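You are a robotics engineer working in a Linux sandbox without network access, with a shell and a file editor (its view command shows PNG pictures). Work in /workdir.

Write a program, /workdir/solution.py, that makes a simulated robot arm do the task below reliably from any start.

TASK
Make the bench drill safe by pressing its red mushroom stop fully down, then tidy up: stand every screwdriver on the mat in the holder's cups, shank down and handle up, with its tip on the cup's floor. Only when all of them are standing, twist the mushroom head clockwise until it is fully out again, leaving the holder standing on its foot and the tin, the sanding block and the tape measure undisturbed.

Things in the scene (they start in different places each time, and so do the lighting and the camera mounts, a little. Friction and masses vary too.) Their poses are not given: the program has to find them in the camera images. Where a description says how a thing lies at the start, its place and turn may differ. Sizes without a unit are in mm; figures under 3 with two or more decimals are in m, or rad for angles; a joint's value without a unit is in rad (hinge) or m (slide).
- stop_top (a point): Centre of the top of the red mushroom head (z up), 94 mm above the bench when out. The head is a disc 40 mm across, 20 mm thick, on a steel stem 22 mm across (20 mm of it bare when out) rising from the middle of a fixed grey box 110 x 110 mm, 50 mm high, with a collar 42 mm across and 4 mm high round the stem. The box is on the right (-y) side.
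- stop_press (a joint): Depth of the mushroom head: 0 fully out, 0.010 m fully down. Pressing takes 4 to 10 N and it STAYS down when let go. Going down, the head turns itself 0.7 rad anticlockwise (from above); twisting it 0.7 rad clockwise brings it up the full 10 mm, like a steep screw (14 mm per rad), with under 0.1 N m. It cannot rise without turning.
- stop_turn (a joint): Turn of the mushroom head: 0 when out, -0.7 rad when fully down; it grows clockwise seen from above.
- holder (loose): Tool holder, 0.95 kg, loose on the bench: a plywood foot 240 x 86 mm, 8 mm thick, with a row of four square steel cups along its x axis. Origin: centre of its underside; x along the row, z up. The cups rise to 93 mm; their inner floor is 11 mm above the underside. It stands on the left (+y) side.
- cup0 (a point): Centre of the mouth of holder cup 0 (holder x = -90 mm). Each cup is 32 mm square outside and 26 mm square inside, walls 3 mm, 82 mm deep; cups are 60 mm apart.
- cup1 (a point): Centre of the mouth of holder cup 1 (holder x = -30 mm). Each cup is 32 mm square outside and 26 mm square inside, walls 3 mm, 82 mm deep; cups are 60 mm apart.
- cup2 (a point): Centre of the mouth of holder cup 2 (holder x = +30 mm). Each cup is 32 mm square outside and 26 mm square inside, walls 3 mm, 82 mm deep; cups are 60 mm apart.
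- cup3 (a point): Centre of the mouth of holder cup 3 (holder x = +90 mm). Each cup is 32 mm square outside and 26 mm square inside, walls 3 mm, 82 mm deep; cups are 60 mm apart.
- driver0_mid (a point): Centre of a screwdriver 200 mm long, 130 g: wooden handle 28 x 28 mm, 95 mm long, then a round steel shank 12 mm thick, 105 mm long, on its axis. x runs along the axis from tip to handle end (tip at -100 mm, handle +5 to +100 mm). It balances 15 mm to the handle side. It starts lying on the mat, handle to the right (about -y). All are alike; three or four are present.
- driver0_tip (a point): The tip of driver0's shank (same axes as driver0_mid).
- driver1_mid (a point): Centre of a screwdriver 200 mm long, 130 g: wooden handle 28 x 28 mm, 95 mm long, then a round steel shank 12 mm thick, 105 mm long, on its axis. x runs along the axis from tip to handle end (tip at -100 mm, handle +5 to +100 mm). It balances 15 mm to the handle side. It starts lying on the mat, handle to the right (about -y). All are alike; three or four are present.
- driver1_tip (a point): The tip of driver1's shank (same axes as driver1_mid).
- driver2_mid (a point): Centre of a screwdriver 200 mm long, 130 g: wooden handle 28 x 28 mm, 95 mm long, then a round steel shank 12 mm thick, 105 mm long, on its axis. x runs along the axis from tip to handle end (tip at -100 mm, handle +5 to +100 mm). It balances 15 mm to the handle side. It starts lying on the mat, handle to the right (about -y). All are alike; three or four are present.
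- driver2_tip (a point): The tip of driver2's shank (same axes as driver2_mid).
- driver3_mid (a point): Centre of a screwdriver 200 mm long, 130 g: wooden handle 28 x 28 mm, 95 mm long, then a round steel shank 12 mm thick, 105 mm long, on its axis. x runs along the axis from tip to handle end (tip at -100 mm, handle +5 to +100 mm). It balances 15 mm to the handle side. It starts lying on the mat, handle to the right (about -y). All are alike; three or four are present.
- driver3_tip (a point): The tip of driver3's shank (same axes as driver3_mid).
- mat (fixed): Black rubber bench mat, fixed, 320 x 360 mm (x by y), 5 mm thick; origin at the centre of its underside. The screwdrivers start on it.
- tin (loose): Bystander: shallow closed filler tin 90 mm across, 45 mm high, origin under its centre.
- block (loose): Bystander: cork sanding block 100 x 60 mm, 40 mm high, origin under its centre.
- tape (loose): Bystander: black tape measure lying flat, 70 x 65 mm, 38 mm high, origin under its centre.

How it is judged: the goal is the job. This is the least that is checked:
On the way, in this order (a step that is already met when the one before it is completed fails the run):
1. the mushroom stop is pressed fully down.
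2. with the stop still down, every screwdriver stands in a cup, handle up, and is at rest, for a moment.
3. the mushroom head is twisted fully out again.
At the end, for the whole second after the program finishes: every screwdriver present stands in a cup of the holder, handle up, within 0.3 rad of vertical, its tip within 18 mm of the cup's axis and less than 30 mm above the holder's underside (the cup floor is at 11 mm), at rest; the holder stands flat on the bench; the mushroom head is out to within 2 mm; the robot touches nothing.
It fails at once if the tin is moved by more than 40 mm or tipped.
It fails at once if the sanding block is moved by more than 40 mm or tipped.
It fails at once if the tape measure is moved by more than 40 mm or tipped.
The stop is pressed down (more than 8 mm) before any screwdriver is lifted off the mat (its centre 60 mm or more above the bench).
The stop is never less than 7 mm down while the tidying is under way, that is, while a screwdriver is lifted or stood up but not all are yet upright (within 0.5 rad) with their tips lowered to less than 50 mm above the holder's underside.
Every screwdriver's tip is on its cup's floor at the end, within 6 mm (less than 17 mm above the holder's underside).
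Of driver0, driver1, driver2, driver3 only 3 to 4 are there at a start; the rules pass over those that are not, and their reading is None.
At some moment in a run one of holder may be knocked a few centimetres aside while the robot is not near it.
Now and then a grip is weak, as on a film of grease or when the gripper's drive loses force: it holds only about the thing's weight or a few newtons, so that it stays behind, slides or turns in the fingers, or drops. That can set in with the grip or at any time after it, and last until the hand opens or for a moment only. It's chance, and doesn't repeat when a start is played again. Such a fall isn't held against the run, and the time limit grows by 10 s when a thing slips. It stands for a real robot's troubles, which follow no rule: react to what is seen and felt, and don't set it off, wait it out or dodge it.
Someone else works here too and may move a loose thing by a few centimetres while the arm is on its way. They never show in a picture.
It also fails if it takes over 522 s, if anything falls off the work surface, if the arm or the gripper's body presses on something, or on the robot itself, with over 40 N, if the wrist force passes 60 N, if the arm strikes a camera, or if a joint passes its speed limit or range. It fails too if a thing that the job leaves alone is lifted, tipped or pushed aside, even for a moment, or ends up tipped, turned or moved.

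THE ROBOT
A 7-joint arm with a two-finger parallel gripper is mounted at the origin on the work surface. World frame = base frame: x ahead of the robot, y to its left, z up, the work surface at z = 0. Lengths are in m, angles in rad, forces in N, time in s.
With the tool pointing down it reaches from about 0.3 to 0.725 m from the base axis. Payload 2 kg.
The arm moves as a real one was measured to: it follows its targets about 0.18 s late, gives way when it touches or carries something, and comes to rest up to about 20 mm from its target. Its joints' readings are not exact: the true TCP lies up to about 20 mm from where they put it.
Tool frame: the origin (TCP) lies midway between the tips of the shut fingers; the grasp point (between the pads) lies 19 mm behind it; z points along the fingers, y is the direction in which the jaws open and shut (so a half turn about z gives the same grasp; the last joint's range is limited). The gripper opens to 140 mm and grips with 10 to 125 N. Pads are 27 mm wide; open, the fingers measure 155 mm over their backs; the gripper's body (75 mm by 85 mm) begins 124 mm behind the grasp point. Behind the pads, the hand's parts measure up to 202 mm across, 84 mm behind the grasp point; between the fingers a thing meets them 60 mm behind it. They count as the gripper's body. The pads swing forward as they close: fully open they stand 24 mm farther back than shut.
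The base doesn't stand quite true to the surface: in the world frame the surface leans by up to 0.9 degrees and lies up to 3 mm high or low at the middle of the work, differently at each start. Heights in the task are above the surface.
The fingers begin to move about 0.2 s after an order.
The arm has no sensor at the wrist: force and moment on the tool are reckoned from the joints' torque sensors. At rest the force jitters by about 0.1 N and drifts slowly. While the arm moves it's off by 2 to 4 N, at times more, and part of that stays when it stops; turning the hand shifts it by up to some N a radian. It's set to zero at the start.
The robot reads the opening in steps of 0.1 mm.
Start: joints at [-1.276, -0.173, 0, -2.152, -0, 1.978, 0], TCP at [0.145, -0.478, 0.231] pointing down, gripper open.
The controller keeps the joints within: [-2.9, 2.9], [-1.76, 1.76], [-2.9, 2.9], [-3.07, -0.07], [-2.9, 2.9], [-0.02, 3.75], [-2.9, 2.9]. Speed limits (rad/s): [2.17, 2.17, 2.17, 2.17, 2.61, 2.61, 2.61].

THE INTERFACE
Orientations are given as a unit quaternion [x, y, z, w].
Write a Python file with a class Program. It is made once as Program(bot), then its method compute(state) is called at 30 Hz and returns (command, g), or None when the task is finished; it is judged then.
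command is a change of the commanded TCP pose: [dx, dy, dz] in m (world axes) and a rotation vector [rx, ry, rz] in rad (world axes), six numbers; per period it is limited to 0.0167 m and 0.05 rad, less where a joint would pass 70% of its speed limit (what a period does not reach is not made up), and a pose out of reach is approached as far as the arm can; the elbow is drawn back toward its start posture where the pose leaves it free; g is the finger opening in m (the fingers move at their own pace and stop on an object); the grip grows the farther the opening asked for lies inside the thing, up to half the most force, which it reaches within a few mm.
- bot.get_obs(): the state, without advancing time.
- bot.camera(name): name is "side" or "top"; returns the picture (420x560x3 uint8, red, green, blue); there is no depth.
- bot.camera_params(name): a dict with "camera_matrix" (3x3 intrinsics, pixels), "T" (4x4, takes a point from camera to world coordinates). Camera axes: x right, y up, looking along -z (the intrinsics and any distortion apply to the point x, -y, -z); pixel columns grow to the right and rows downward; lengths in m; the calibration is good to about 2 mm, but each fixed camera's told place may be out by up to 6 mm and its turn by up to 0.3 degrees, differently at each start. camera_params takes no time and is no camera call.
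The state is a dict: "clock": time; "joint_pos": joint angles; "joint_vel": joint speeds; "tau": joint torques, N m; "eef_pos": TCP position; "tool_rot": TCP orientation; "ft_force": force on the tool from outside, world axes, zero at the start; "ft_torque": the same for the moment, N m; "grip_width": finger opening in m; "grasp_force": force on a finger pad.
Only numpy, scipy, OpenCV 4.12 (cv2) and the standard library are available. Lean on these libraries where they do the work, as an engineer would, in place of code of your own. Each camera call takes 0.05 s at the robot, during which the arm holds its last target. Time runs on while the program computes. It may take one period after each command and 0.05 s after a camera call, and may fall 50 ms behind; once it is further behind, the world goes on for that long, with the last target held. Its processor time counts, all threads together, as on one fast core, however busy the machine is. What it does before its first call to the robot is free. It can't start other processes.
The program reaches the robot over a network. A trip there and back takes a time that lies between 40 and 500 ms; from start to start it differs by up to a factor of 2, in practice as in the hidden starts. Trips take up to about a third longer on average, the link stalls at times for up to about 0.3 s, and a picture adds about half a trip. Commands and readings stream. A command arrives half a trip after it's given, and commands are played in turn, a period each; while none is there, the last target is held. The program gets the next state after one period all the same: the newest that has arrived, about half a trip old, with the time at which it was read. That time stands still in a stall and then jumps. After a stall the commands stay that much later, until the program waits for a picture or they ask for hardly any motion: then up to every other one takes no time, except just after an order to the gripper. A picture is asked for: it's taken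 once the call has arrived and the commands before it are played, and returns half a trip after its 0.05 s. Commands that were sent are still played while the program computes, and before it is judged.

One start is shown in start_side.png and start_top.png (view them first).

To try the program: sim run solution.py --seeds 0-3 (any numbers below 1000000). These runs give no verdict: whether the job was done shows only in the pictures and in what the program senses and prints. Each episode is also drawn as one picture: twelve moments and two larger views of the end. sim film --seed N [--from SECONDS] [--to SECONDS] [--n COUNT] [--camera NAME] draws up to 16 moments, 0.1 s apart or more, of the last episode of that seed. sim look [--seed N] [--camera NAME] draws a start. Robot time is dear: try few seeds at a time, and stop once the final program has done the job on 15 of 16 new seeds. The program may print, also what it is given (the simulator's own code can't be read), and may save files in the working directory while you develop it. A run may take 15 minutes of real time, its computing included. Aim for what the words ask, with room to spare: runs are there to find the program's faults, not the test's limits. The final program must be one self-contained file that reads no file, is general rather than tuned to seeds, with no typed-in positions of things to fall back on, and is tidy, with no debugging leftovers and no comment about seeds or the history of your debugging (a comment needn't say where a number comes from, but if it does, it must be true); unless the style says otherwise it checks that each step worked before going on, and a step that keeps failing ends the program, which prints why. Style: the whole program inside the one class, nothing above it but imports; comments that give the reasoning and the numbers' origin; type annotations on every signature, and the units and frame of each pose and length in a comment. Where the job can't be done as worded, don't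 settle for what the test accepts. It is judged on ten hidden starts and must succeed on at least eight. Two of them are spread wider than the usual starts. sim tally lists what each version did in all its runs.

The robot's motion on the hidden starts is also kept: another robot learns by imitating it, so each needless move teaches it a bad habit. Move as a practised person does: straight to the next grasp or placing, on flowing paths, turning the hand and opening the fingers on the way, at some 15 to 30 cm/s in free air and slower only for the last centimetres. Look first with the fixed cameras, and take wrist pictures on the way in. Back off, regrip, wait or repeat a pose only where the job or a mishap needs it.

View /workdir/start_side.png

View /workdir/start_top.png

```bash
cd /workdir; ls -la; sim --help; sim run --help; sim film --help; sim look --help; nproc; python3 -V; python3 -c "import scipy,numpy;print(scipy.__version__,numpy.__version__)"; pip list 2>/dev/null
```

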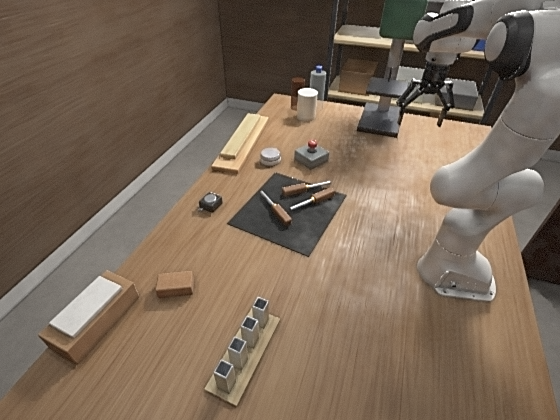

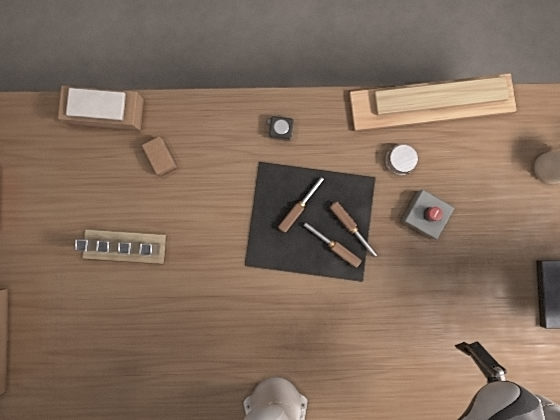

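```text
total 652
drwxr-xr-x  3 agent agent   4096 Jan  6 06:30 .
drwxr-xr-x 23 root  root    4096 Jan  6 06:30 ..
drwxr-xr-x  2 agent agent   4096 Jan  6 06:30 pics
-rw-r--r--  1 agent agent 352098 Jan  1  1970 start_side.png
-rw-r--r--  1 agent agent 299848 Jan  1  1970 start_top.png
usage: sim [-h] {run,look,film,tally} ...

positional arguments:
  {run,look,film,tally}

options:
  -h, --help            show this help message and exit
usage: sim run [-h] [--seeds SEEDS] [--film] program

positional arguments:
  program

options:
  -h, --help     show this help message and exit
  --seeds SEEDS
  --film
usage: sim film [-h] [--seed SEED] [--from START] [--to STOP] [--n N]
                [--camera CAMERA]

options:
  -h, --help       show this help message and exit
  --seed SEED
  --from START
  --to STOP
  --n N
  --camera CAMERA
usage: sim look [-h] [--seed SEED] [--camera CAMERA]

options:
  -h, --help       show this help message and exit
  --seed SEED
  --camera CAMERA
4
Python 3.13.15
1.16.1 2.3.5
```

```bash
cd /workdir; for s in 0 1 2; do sim look --seed $s; done; ls -la pics; sim tally
```

```text
picture: /workdir/pics/look_1.png
picture: /workdir/pics/look_2.png
picture: /workdir/pics/look_3.png
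total 1040
drwxr-xr-x 2 agent agent   4096 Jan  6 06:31 .
drwxr-xr-x 3 agent agent   4096 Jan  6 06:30 ..
-rw-r--r-- 1 agent agent 350857 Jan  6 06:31 look_1.png
-rw-r--r-- 1 agent agent 347714 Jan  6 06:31 look_2.png
-rw-r--r-- 1 agent agent 352491 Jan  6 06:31 look_3.png
no runs yet
```

```bash
cd /workdir; for s in 0 1 2 3 4 5; do sim look --seed $s --camera top; done; ls pics; python3 -c "
import cv2,numpy as np,glob
ims=[cv2.imread(f'pics/look_{i}.png') for i in range(4,10)]
print(ims[0].shape)
cv2.imwrite('m.png',np.vstack([np.hstack(ims[:3]),np.hstack(ims[3:])]))
ims=[cv2.imread(f'pics/look_{i}.png') for i in range(1,4)]
cv2.imwrite('m2.png',np.hstack(ims))"
```

View /workdir/m.png

View /workdir/m2.png

```text
picture: /workdir/pics/look_4.png
picture: /workdir/pics/look_5.png
picture: /workdir/pics/look_6.png
picture: /workdir/pics/look_7.png
picture: /workdir/pics/look_8.png
picture: /workdir/pics/look_9.png
look_1.png
look_2.png
look_3.png
look_4.png
look_5.png
look_6.png
look_7.png
look_8.png
look_9.png
(420, 560, 3)
```

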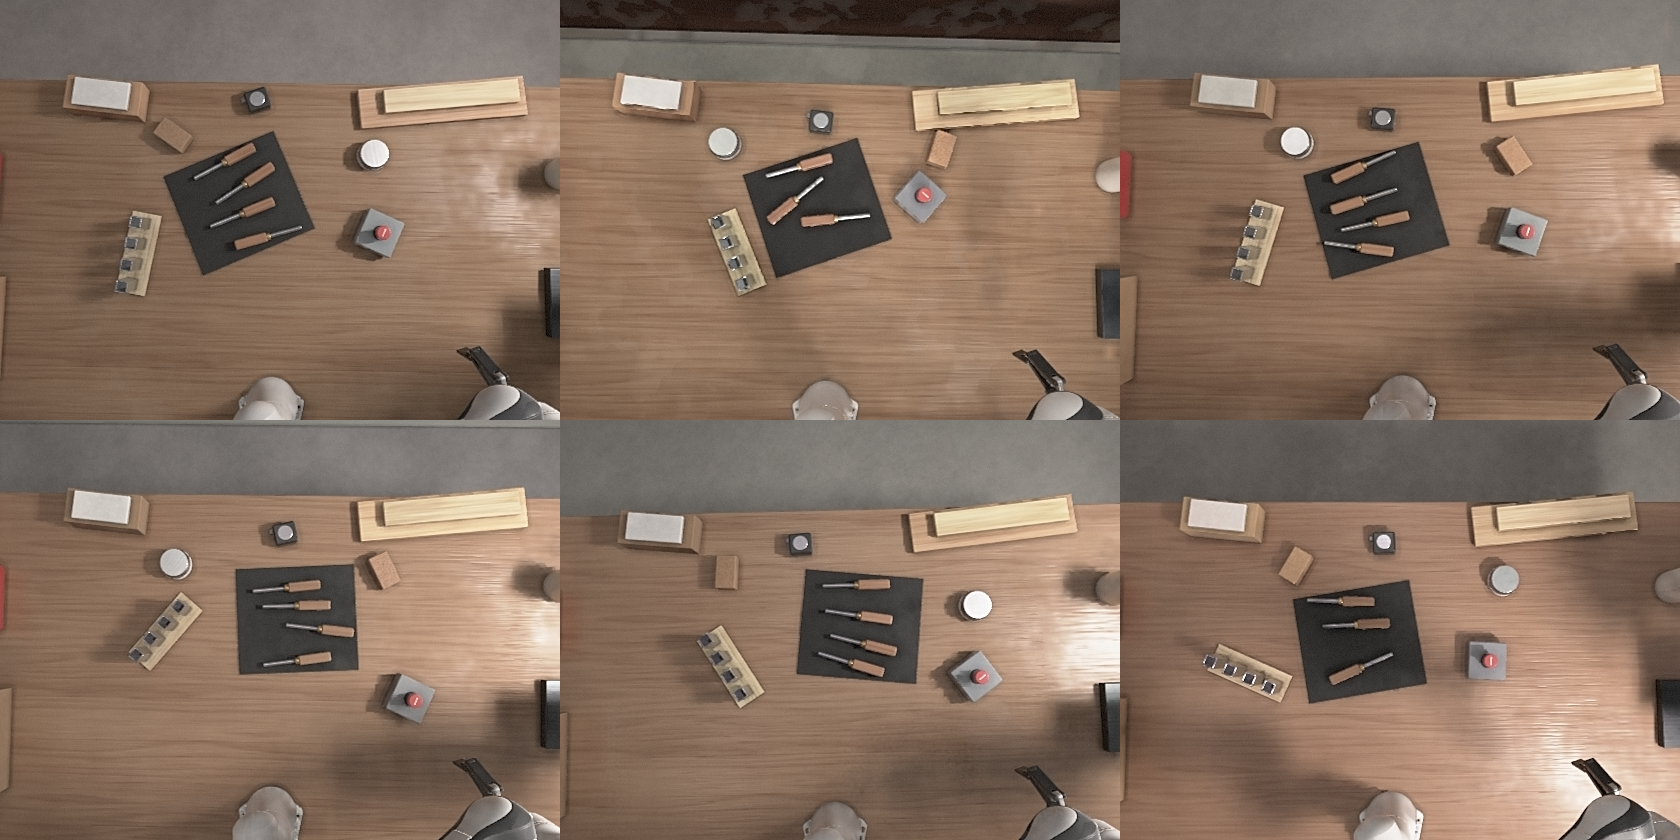

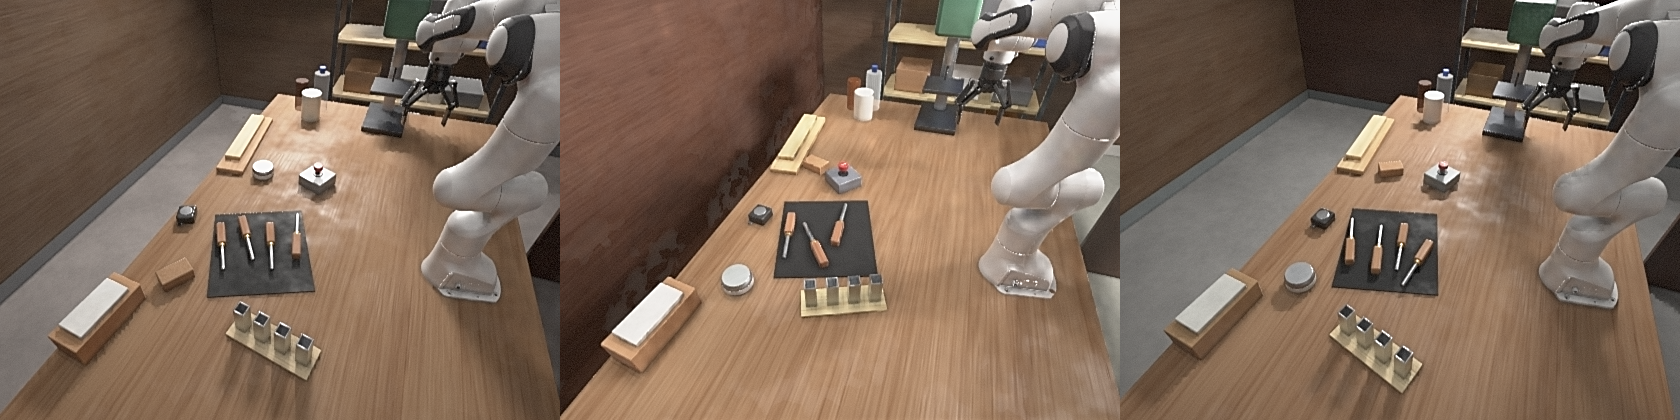

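```bash
cd /workdir; mkdir -p data; cat > snap.py <<'E'
import numpy as np, pickle, time, os
class Program:
    def __init__(s, bot):
        s.bot=bot
    def compute(s, st):
        b=s.bot
        d={'st':st}
        for c in ('top','side'):
            d[c]=b.camera(c); d[c+'_p']=b.camera_params(c); print(c,b.get_obs()['clock'])
        d['top2']=b.camera('top')
        np.set_printoptions(precision=4,suppress=True)
        print(st, d['top_p'], d['side_p'])
        pickle.dump(d,open(f'/workdir/data/snap_{time.time():.3f}.pkl','wb'))
        return None
E
time sim run snap.py --seeds 0-1; ls data pics
```

```text
seed 0: ran (3.82 s)
  peaks (forces smoothed over 0.04 s; joint_speed as a share of its limit): {'wrist_N': 0.06, 'joint_speed': 0.0}
  printed:
    top 0.55
    side 1.3583
    {'clock': 0.0, 'joint_pos': array([-1.276 , -0.1676,  0.    , -2.1511,  0.    ,  1.9785,  0.    ]), 'joint_vel': array([-0.0034, -0.0015, -0.0029, -0.0001,  0.0016,  0.0051,  0.0004]), 'tau': array([ -0.0632, -26.262 ,  -0.2688,  24.3088,   0.6534,   2.6537,
            -0.0272]), 'eef_pos': array([ 0.1452, -0.4782,  0.2286]), 'tool_rot': array([ 0.8033, -0.5956, -0.002 , -0.0015]), 'ft_force': array([0., 0., 0.]), 'ft_torque': array([-0.0014, -0.0009, -0.0021]), 'grasp_force': 0.0, 'grip_width': 0.139932} {'camera_matrix': array([[412.0019,   0.    , 275.1155],
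           [  0.    , 412.0019, 207.2859],
           [  0.    ,   0.    ,   1.    ]]), 'T': array([[ 0.0111,  0.9977, -0.0673,  0.4825],
           [-0.9999,  0.0105, -0.01  , -0.0167],
           [-0.0093,  0.0674,  0.9977,  1.2378],
           [ 0.    ,  0.    ,  0.    ,  1.    ]])} {'camera_matrix': array([[343.215 ,   0.    , 275.5035],
           [  0.    , 343.215 , 209.7344],
           [  0.    ,   0.    ,   1.    ]]), 'T': array([[-0.9385,  0.2284, -0.2591,  0.2607],
           [-0.3454, -0.6334,  0.6925,  0.7981],
           [-0.0059,  0.7393,  0.6733,  0.8648],
           [ 0.    ,  0.    ,  0.    ,  1.    ]])}
seed 1: ran (3.27 s)
  peaks (forces smoothed over 0.04 s; joint_speed as a share of its limit): {'wrist_N': 0.11, 'joint_speed': 0.0}
  printed:
    top 0.4167
    side 1.1
    {'clock': 0.0, 'joint_pos': array([-1.276 , -0.1676, -0.    , -2.1511,  0.    ,  1.9785, -0.    ]), 'joint_vel': array([-0.0029, -0.0005,  0.0041,  0.0027,  0.0021,  0.0027,  0.0014]), 'tau': array([  0.3169, -26.4044,   0.1735,  24.2843,   0.6714,   2.6422,
            -0.0287]), 'eef_pos': array([ 0.1452, -0.4782,  0.2286]), 'tool_rot': array([ 0.8033, -0.5956, -0.002 , -0.0015]), 'ft_force': array([0., 0., 0.]), 'ft_torque': array([ 0.0021, -0.0047,  0.0014]), 'grasp_force': 0.0, 'grip_width': 0.139932} {'camera_matrix': array([[412.0019,   0.    , 275.1155],
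           [  0.    , 412.0019, 207.2859],
           [  0.    ,   0.    ,   1.    ]]), 'T': array([[ 0.0146,  0.9982, -0.0579,  0.4967],
           [-0.9996,  0.0161,  0.0248,  0.0153],
           [ 0.0257,  0.0575,  0.998 ,  1.2178],
           [ 0.    ,  0.    ,  0.    ,  1.    ]])} {'camera_matrix': array([[343.215 ,   0.    , 275.5035],
           [  0.    , 343.215 , 209.7344],
           [  0.    ,   0.    ,   1.    ]]), 'T': array([[-0.949 ,  0.2181, -0.2276,  0.2875],
           [-0.3151, -0.6317,  0.7083,  0.8034],
           [ 0.0107,  0.7439,  0.6682,  0.8539],
           [ 0.    ,  0.    ,  0.    ,  1.    ]])}
2 run
data:
snap_1799217170.729.pkl
snap_1799217171.491.pkl

pics:
look_1.png
look_2.png
look_3.png
look_4.png
look_5.png
look_6.png
look_7.png
look_8.png
look_9.png

real	0m12.402s
user	0m0.031s
sys	0m0.019s
```

```bash
cd /workdir; sed -i "/print(st, /d; /top2/d" snap.py; sim run snap.py --seeds 2-11 | grep -E "seed|top|side"; cd data; i=0; for f in $(ls snap_*); do mv $f s$i.pkl; i=$((i+1)); done; cd ..; python3 -c "
import cv2,numpy as np,pickle
D=[pickle.load(open(f'data/s{i}.pkl','rb')) for i in range(12)]
for d in D: print(d['top_p']['T'][:3,3].round(3),d['side_p']['T'][:3,3].round(3))
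ims=[d['top'][:,:,::-1] for d in D[6:]]
cv2.imwrite('m.png',np.vstack([np.hstack(ims[:3]),np.hstack(ims[3:])]))
d=D[0]
a=cv2.resize(d['top'][110:310,90:420,::-1],None,fx=5,fy=5,interpolation=cv2.INTER_CUBIC)
b=cv2.resize(d['side'][150:390,170:400,::-1],None,fx=5,fy=5,interpolation=cv2.INTER_CUBIC)
cv2.imwrite('a.png',a);cv2.imwrite('b.png',b)
"
```

View /workdir/m.png

View /workdir/a.png

View /workdir/b.png

```text
seed 2: ran (2.31 s)
    top 0.3667
    side 0.85
seed 3: ran (2.53 s)
    top 0.4083
    side 1.05
seed 4: ran (3.08 s)
    top 0.6333
    side 1.525
seed 5: ran (2.91 s)
    top 0.5833
    side 1.3667
seed 6: ran (2.45 s)
    top 0.3917
    side 0.95
seed 7: ran (3.24 s)
    top 0.6833
    side 1.6583
seed 8: ran (2.42 s)
    top 0.4
    side 0.975
seed 9: ran (2.38 s)
    top 0.3917
    side 0.9333
seed 10: ran (2.74 s)
    top 0.4583
    side 1.2333
seed 11: ran (2.65 s)
    top 0.475
    side 1.1583
[ 0.483 -0.017  1.238] [0.261 0.798 0.865]
[0.497 0.015 1.218] [0.288 0.803 0.854]
[ 0.476 -0.027  1.217] [0.26  0.805 0.866]
[ 0.49  -0.023  1.248] [0.265 0.812 0.845]
[ 0.486 -0.023  1.247] [0.267 0.791 0.879]
[ 0.509 -0.012  1.244] [0.261 0.816 0.853]
[ 0.49  -0.005  1.218] [0.271 0.827 0.85 ]
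[ 0.509 -0.005  1.234] [0.261 0.831 0.852]
[ 0.458 -0.021  1.226] [0.247 0.789 0.858]
[0.488 0.009 1.252] [0.29  0.824 0.85 ]
[ 0.491 -0.02   1.24 ] [0.28  0.824 0.857]
[4.860e-01 1.000e-03 1.248e+00] [0.272 0.796 0.852]
```

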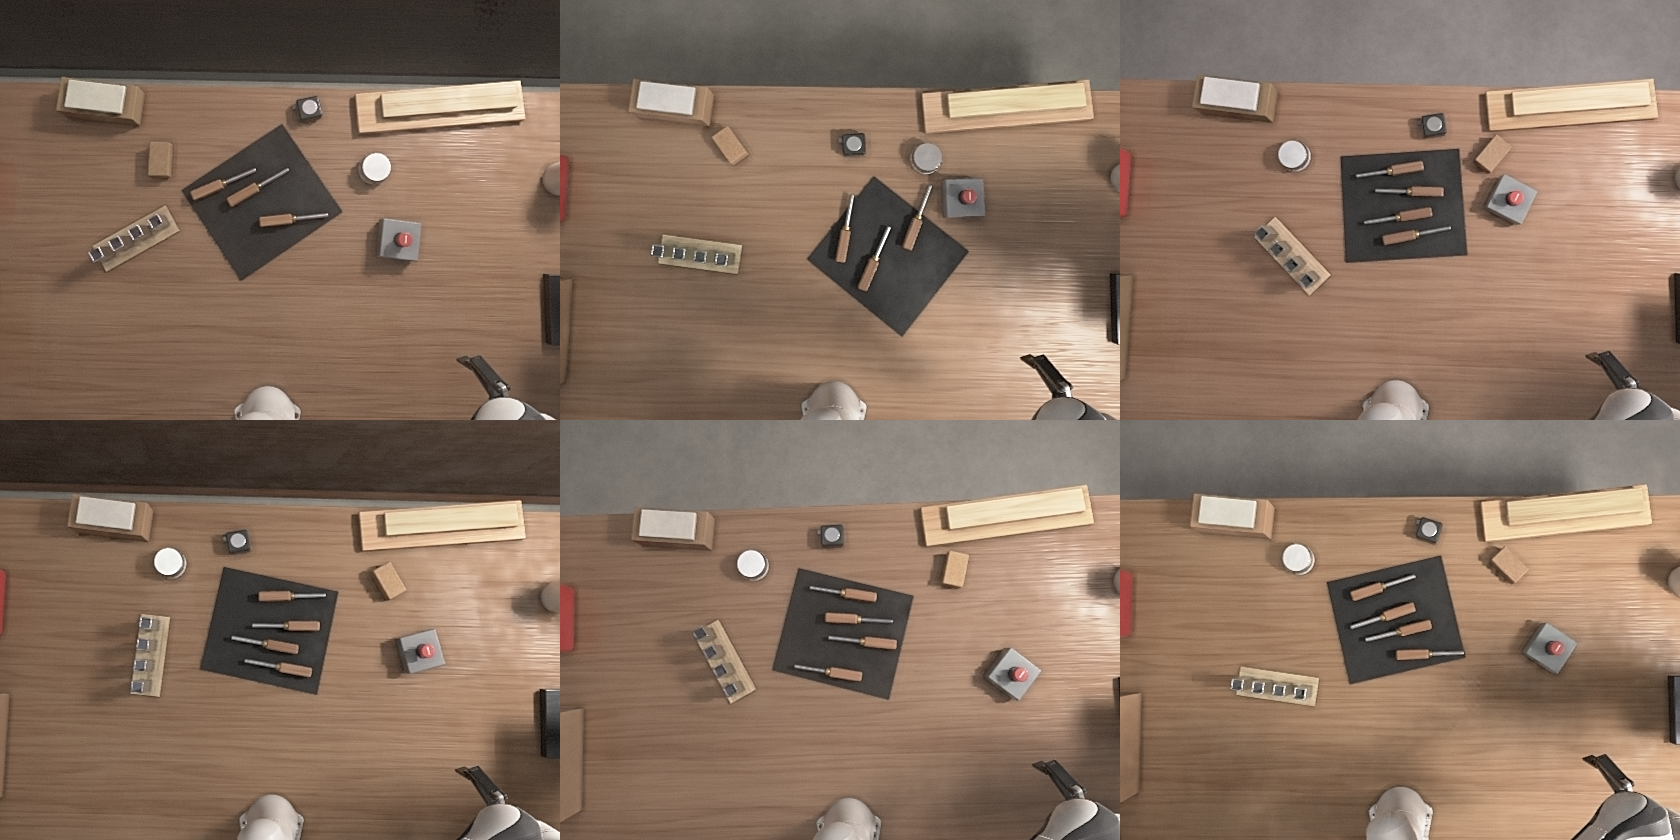

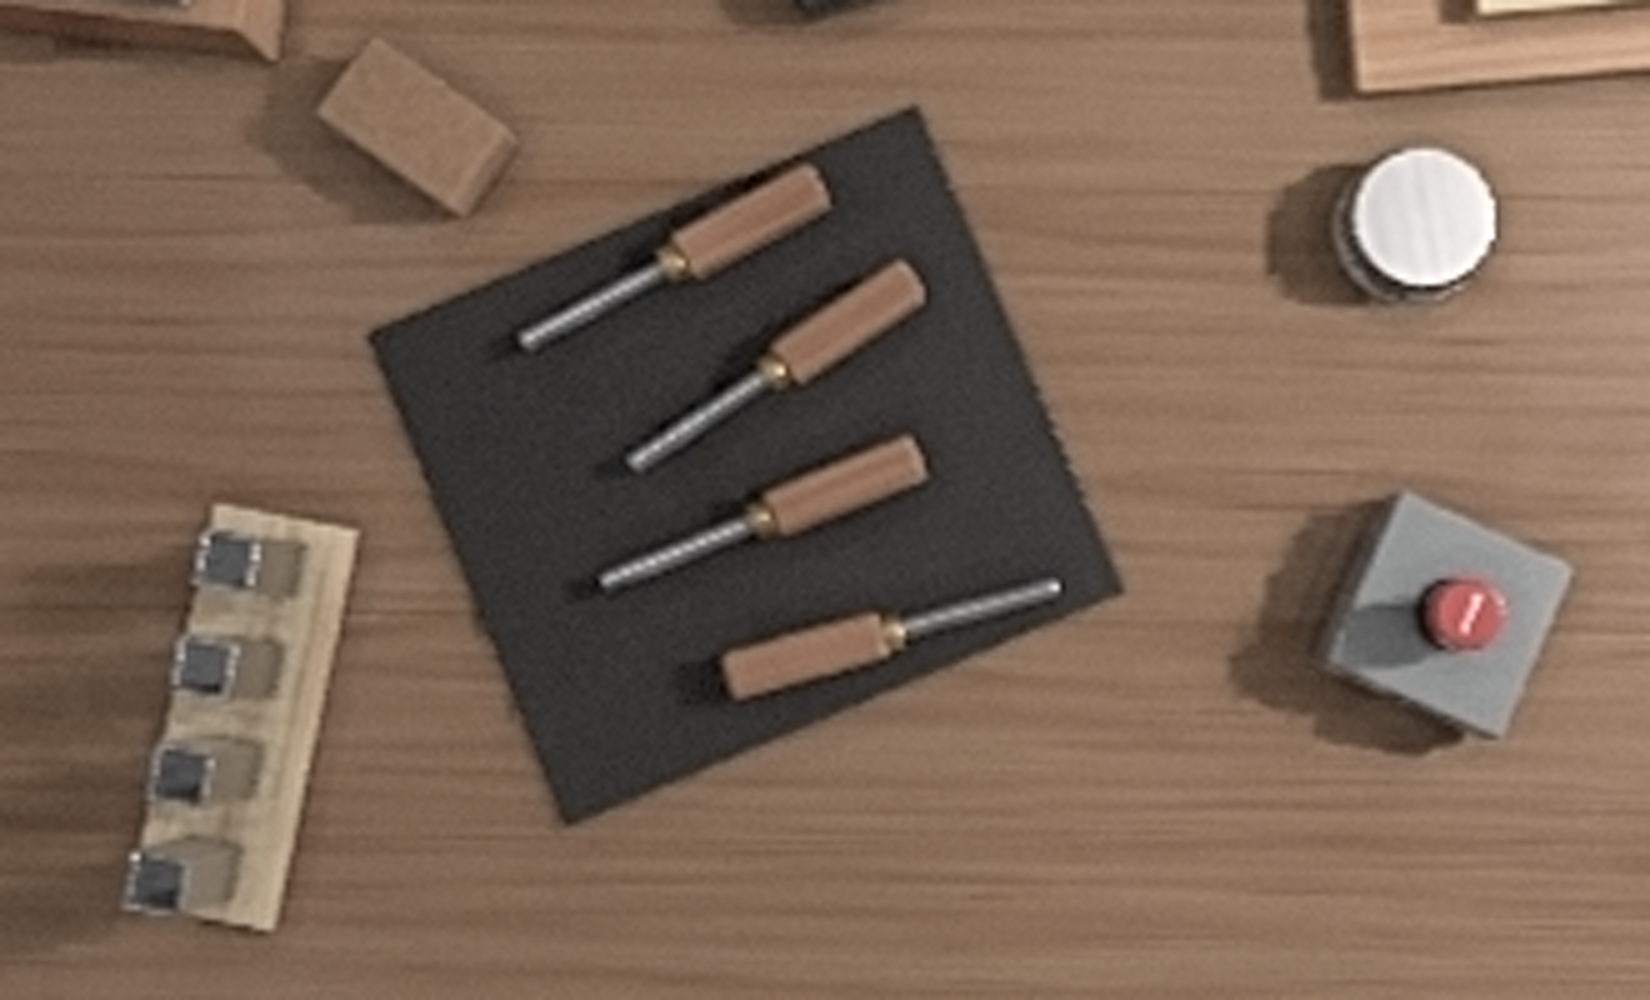

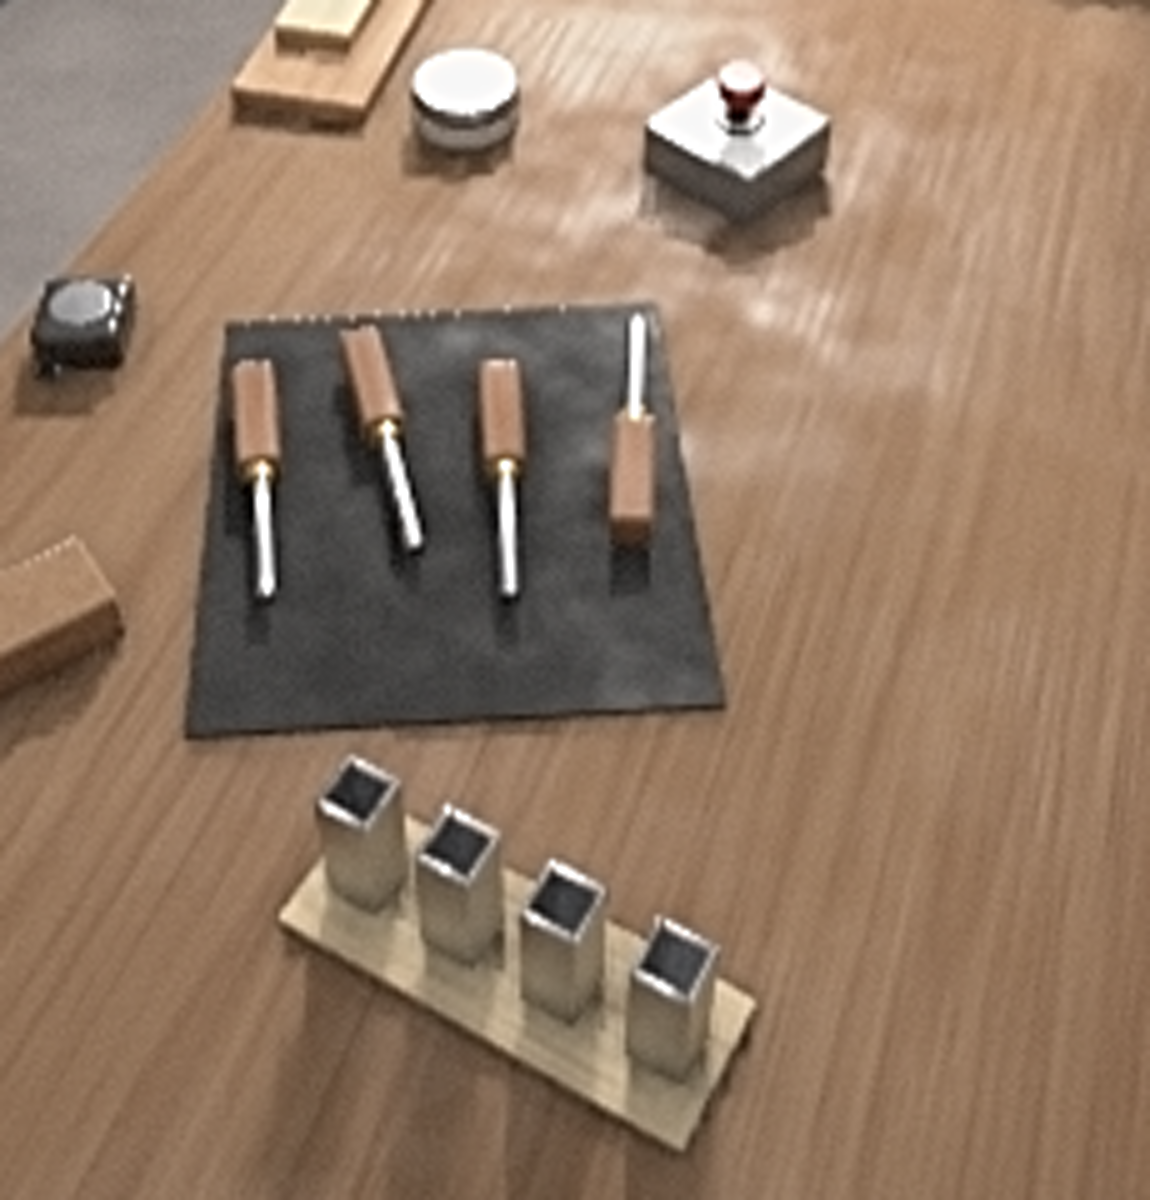

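```bash
cd /workdir; cat > kin.py <<'E'
import numpy as np
from scipy.spatial.transform import Rotation as Rot
A=[0,0,0,0.0825,-0.0825,0,0.088];D=[0.333,0,0.316,0,0.384,0,0];AL=np.array([0,-1,1,1,-1,1,1])*np.pi/2
def frames(q):
    T=np.eye(4);o=[]
    for a,d,al,t in zip(A,D,AL,q):
        c,s,ca,sa=np.cos(t),np.sin(t),np.cos(al),np.sin(al)
        T=T@np.array([[c,-s,0,a],[s*ca,c*ca,-sa,-d*sa],[s*sa,c*sa,ca,d*ca],[0,0,0,1]]);o.append(T)
    return o
E
python3 -c "
from kin import *
import pickle
np.set_printoptions(precision=5,suppress=True)
st=pickle.load(open('data/s0.pkl','rb'))['st']
T=frames(st['joint_pos'])[-1]
E=np.eye(4);E[:3,:3]=Rot.from_quat(st['tool_rot']).as_matrix();E[:3,3]=st['eef_pos']
print(np.linalg.inv(T)@E);print(E)
"
cat > probe.py <<'E'
import numpy as np, pickle, time
from scipy.spatial.transform import Rotation as Rot
def ori(yaw,tilt):
    # tool z tilts toward heading yaw
    return Rot.from_euler('z',yaw)*Rot.from_euler('y',-tilt)*Rot.from_euler('x',np.pi)
class Program:
    def __init__(s, bot):
        s.bot=bot; s.g=0.14; s.log=[]; s.pics=[]; s.gen=None
    def compute(s, st):
        s.st=st
        if s.gen is None:
            s.p=st['eef_pos'].copy(); s.R=Rot.from_quat(st['tool_rot']); s.gen=s.run()
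        try: c=next(s.gen)
        except StopIteration:
            pickle.dump((s.log,s.pics),open('/workdir/data/probe.pkl','wb')); return None
        s.log.append((st,s.p.copy(),s.R.as_quat(),s.g))
        return c,s.g
    def move(s,p,R,v=0.25,w=0.8):
        p=np.array(p);p0=s.p.copy();R0=s.R; rv=(R*R0.inv()).as_rotvec()
        T=max(np.linalg.norm(p-p0)/v,np.linalg.norm(rv)/w,0.4)*1.5;n=int(T*30)+1
        for i in range(1,n+1):
            u=i/n;u=u*u*(3-2*u)
            pn=p0+u*(p-p0);Rn=Rot.from_rotvec(u*rv)*R0
            c=np.r_[pn-s.p,(Rn*s.R.inv()).as_rotvec()];s.p=pn;s.R=Rn
            yield c
    def wait(s,t):
        for i in range(int(t*30)): yield np.zeros(6)
    def pic(s):
        yield from s.wait(0.8)
        d={}
        for c in ('top','side'):
            d[c]=s.bot.camera(c); d[c+'_p']=s.bot.camera_params(c)
        d['st']=s.bot.get_obs(); s.pics.append(d)
        st=d['st']
        print(round(st['clock'],2),(1000*(st['eef_pos']-s.p)).round(1),(Rot.from_quat(st['tool_rot'])*s.R.inv()).as_rotvec().round(3),st['joint_pos'].round(2),st['ft_force'].round(1),st['grip_width'])
    def run(s):
        yield from s.pic()
        for p,yaw,tilt,g in [((0.45,-0.3,0.17),-1.0,0,0),((0.35,-0.2,0.10),0,0,0.06),((0.5,-0.05,0.10),1.2,0.7,0.06),((0.5,0.05,0.2),1.2,0.7,0.03),
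            ((0.45,0.2,0.2),0.3,0.8,0.03),((0.4,0.4,0.2),0.9,0.8,0.0),((0.5,0.35,0.2),-0.6,0.8,0.03),((0.55,0.0,0.1),-1.5,0.7,0.06),((0.6,-0.3,0.17),-0.5,0,0.14),((0.45,-0.3,0.17),-1.0,0,0)]:
            s.g=g
            yield from s.move(p,ori(yaw,tilt)); yield from s.pic()
        for k in range(6):
            yield from s.move(s.p+[0.002,0,0],s.R); yield from s.wait(0.3)
        for k in range(6):
            yield from s.move(s.p+[0,0.002,0],s.R); yield from s.wait(0.3)
E
sim run probe.py --seeds 0
```

```text
[[ 1.       0.      -0.       0.     ]
 [-0.       1.      -0.      -0.     ]
 [ 0.       0.       1.       0.35087]
 [ 0.       0.       0.       1.     ]]
[[ 0.29054 -0.95686 -0.00143  0.1452 ]
 [-0.95685 -0.29054  0.00472 -0.47818]
 [-0.00493  0.      -0.99999  0.22862]
 [ 0.       0.       0.       1.     ]]
seed 0: ran (59.28 s, 0.06 s of it while the program computed)
  peaks (forces smoothed over 0.04 s; joint_speed as a share of its limit): {'wrist_N': 1.87, 'joint_speed': 0.75}; upsets: ['holder knocked at 50.9 s']
  printed:
    2.26 [-0.  0. -0.] [ 0. -0.  0.] [-1.28 -0.17 -0.   -2.15  0.    1.98 -0.  ] [ 0.2 -0.  -0.1] 0.139932
    7.03 [-6.2  5.5 -1.5] [0.014 0.002 0.012] [-0.8  -0.02  0.2  -2.14  0.02  2.11  0.39] [-2.4 -0.2 -0.6] 0.0
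    11.4 [-2.  -1.4 -2.2] [ 0.008  0.023 -0.015] [-0.58 -0.29  0.06 -2.63  0.02  2.32 -0.52] [-4.6 -3.7  0.4] 0.06003
    16.61 [-5.5 -2.8 -5.5] [-0.014  0.017 -0.014] [-0.34  0.07 -0.14 -2.37  0.85  2.14 -2.26] [-4.2 -5.1 -3.6] 0.06003
    19.99 [ 6.1 -2.1 -2.9] [ 0.006 -0.011  0.001] [-0.27 -0.19 -0.03 -2.43  0.85  2.11 -2.  ] [-3.1 -5.6 -2.8] 0.029945999999999997
    24.06 [-3.4  6.5 -1.1] [0.01  0.009 0.021] [ 0.12 -0.63  0.72 -2.93  1.51  3.12 -0.94] [-3.1 -1.6 -3.4] 0.029945999999999997
    28.07 [-6.8 -1.9 -3. ] [ 0.009  0.018 -0.   ] [ 0.28 -0.42  0.65 -2.69  1.72  2.94 -1.54] [-3.9 -5.1 -4.1] 0.0
    33.39 [-17.4 -17.5  -8.9] [ 0.023 -0.051  0.418] [-1.03 -0.66  1.88 -1.97  2.88  3.73 -1.7 ] [-2.9 -1.  -2.1] 0.029945999999999997
    38.04 [-18.3 -29.3 -15.3] [-0.02  -0.103  0.422] [-1.83 -0.73  2.14 -2.01  2.88  3.73 -1.34] [-2.4 -0.2 -2.7] 0.06003
    42.77 [-118.5  138.4  -31.4] [-0.185 -0.429  0.013] [-2.51  0.06  2.3  -2.25  2.88  3.62 -2.68] [-2.4 -0.3 -2.6] 0.139932
    46.29 [-115.9  137.9  -54. ] [-0.325 -0.288  0.041] [-2.87  0.33  2.88 -2.69  2.38  3.74 -1.57] [-1.7  0.3 -2.3] 0.0
seed 0 drawn, picture: /workdir/pics/film_13_0.png
1 run
```

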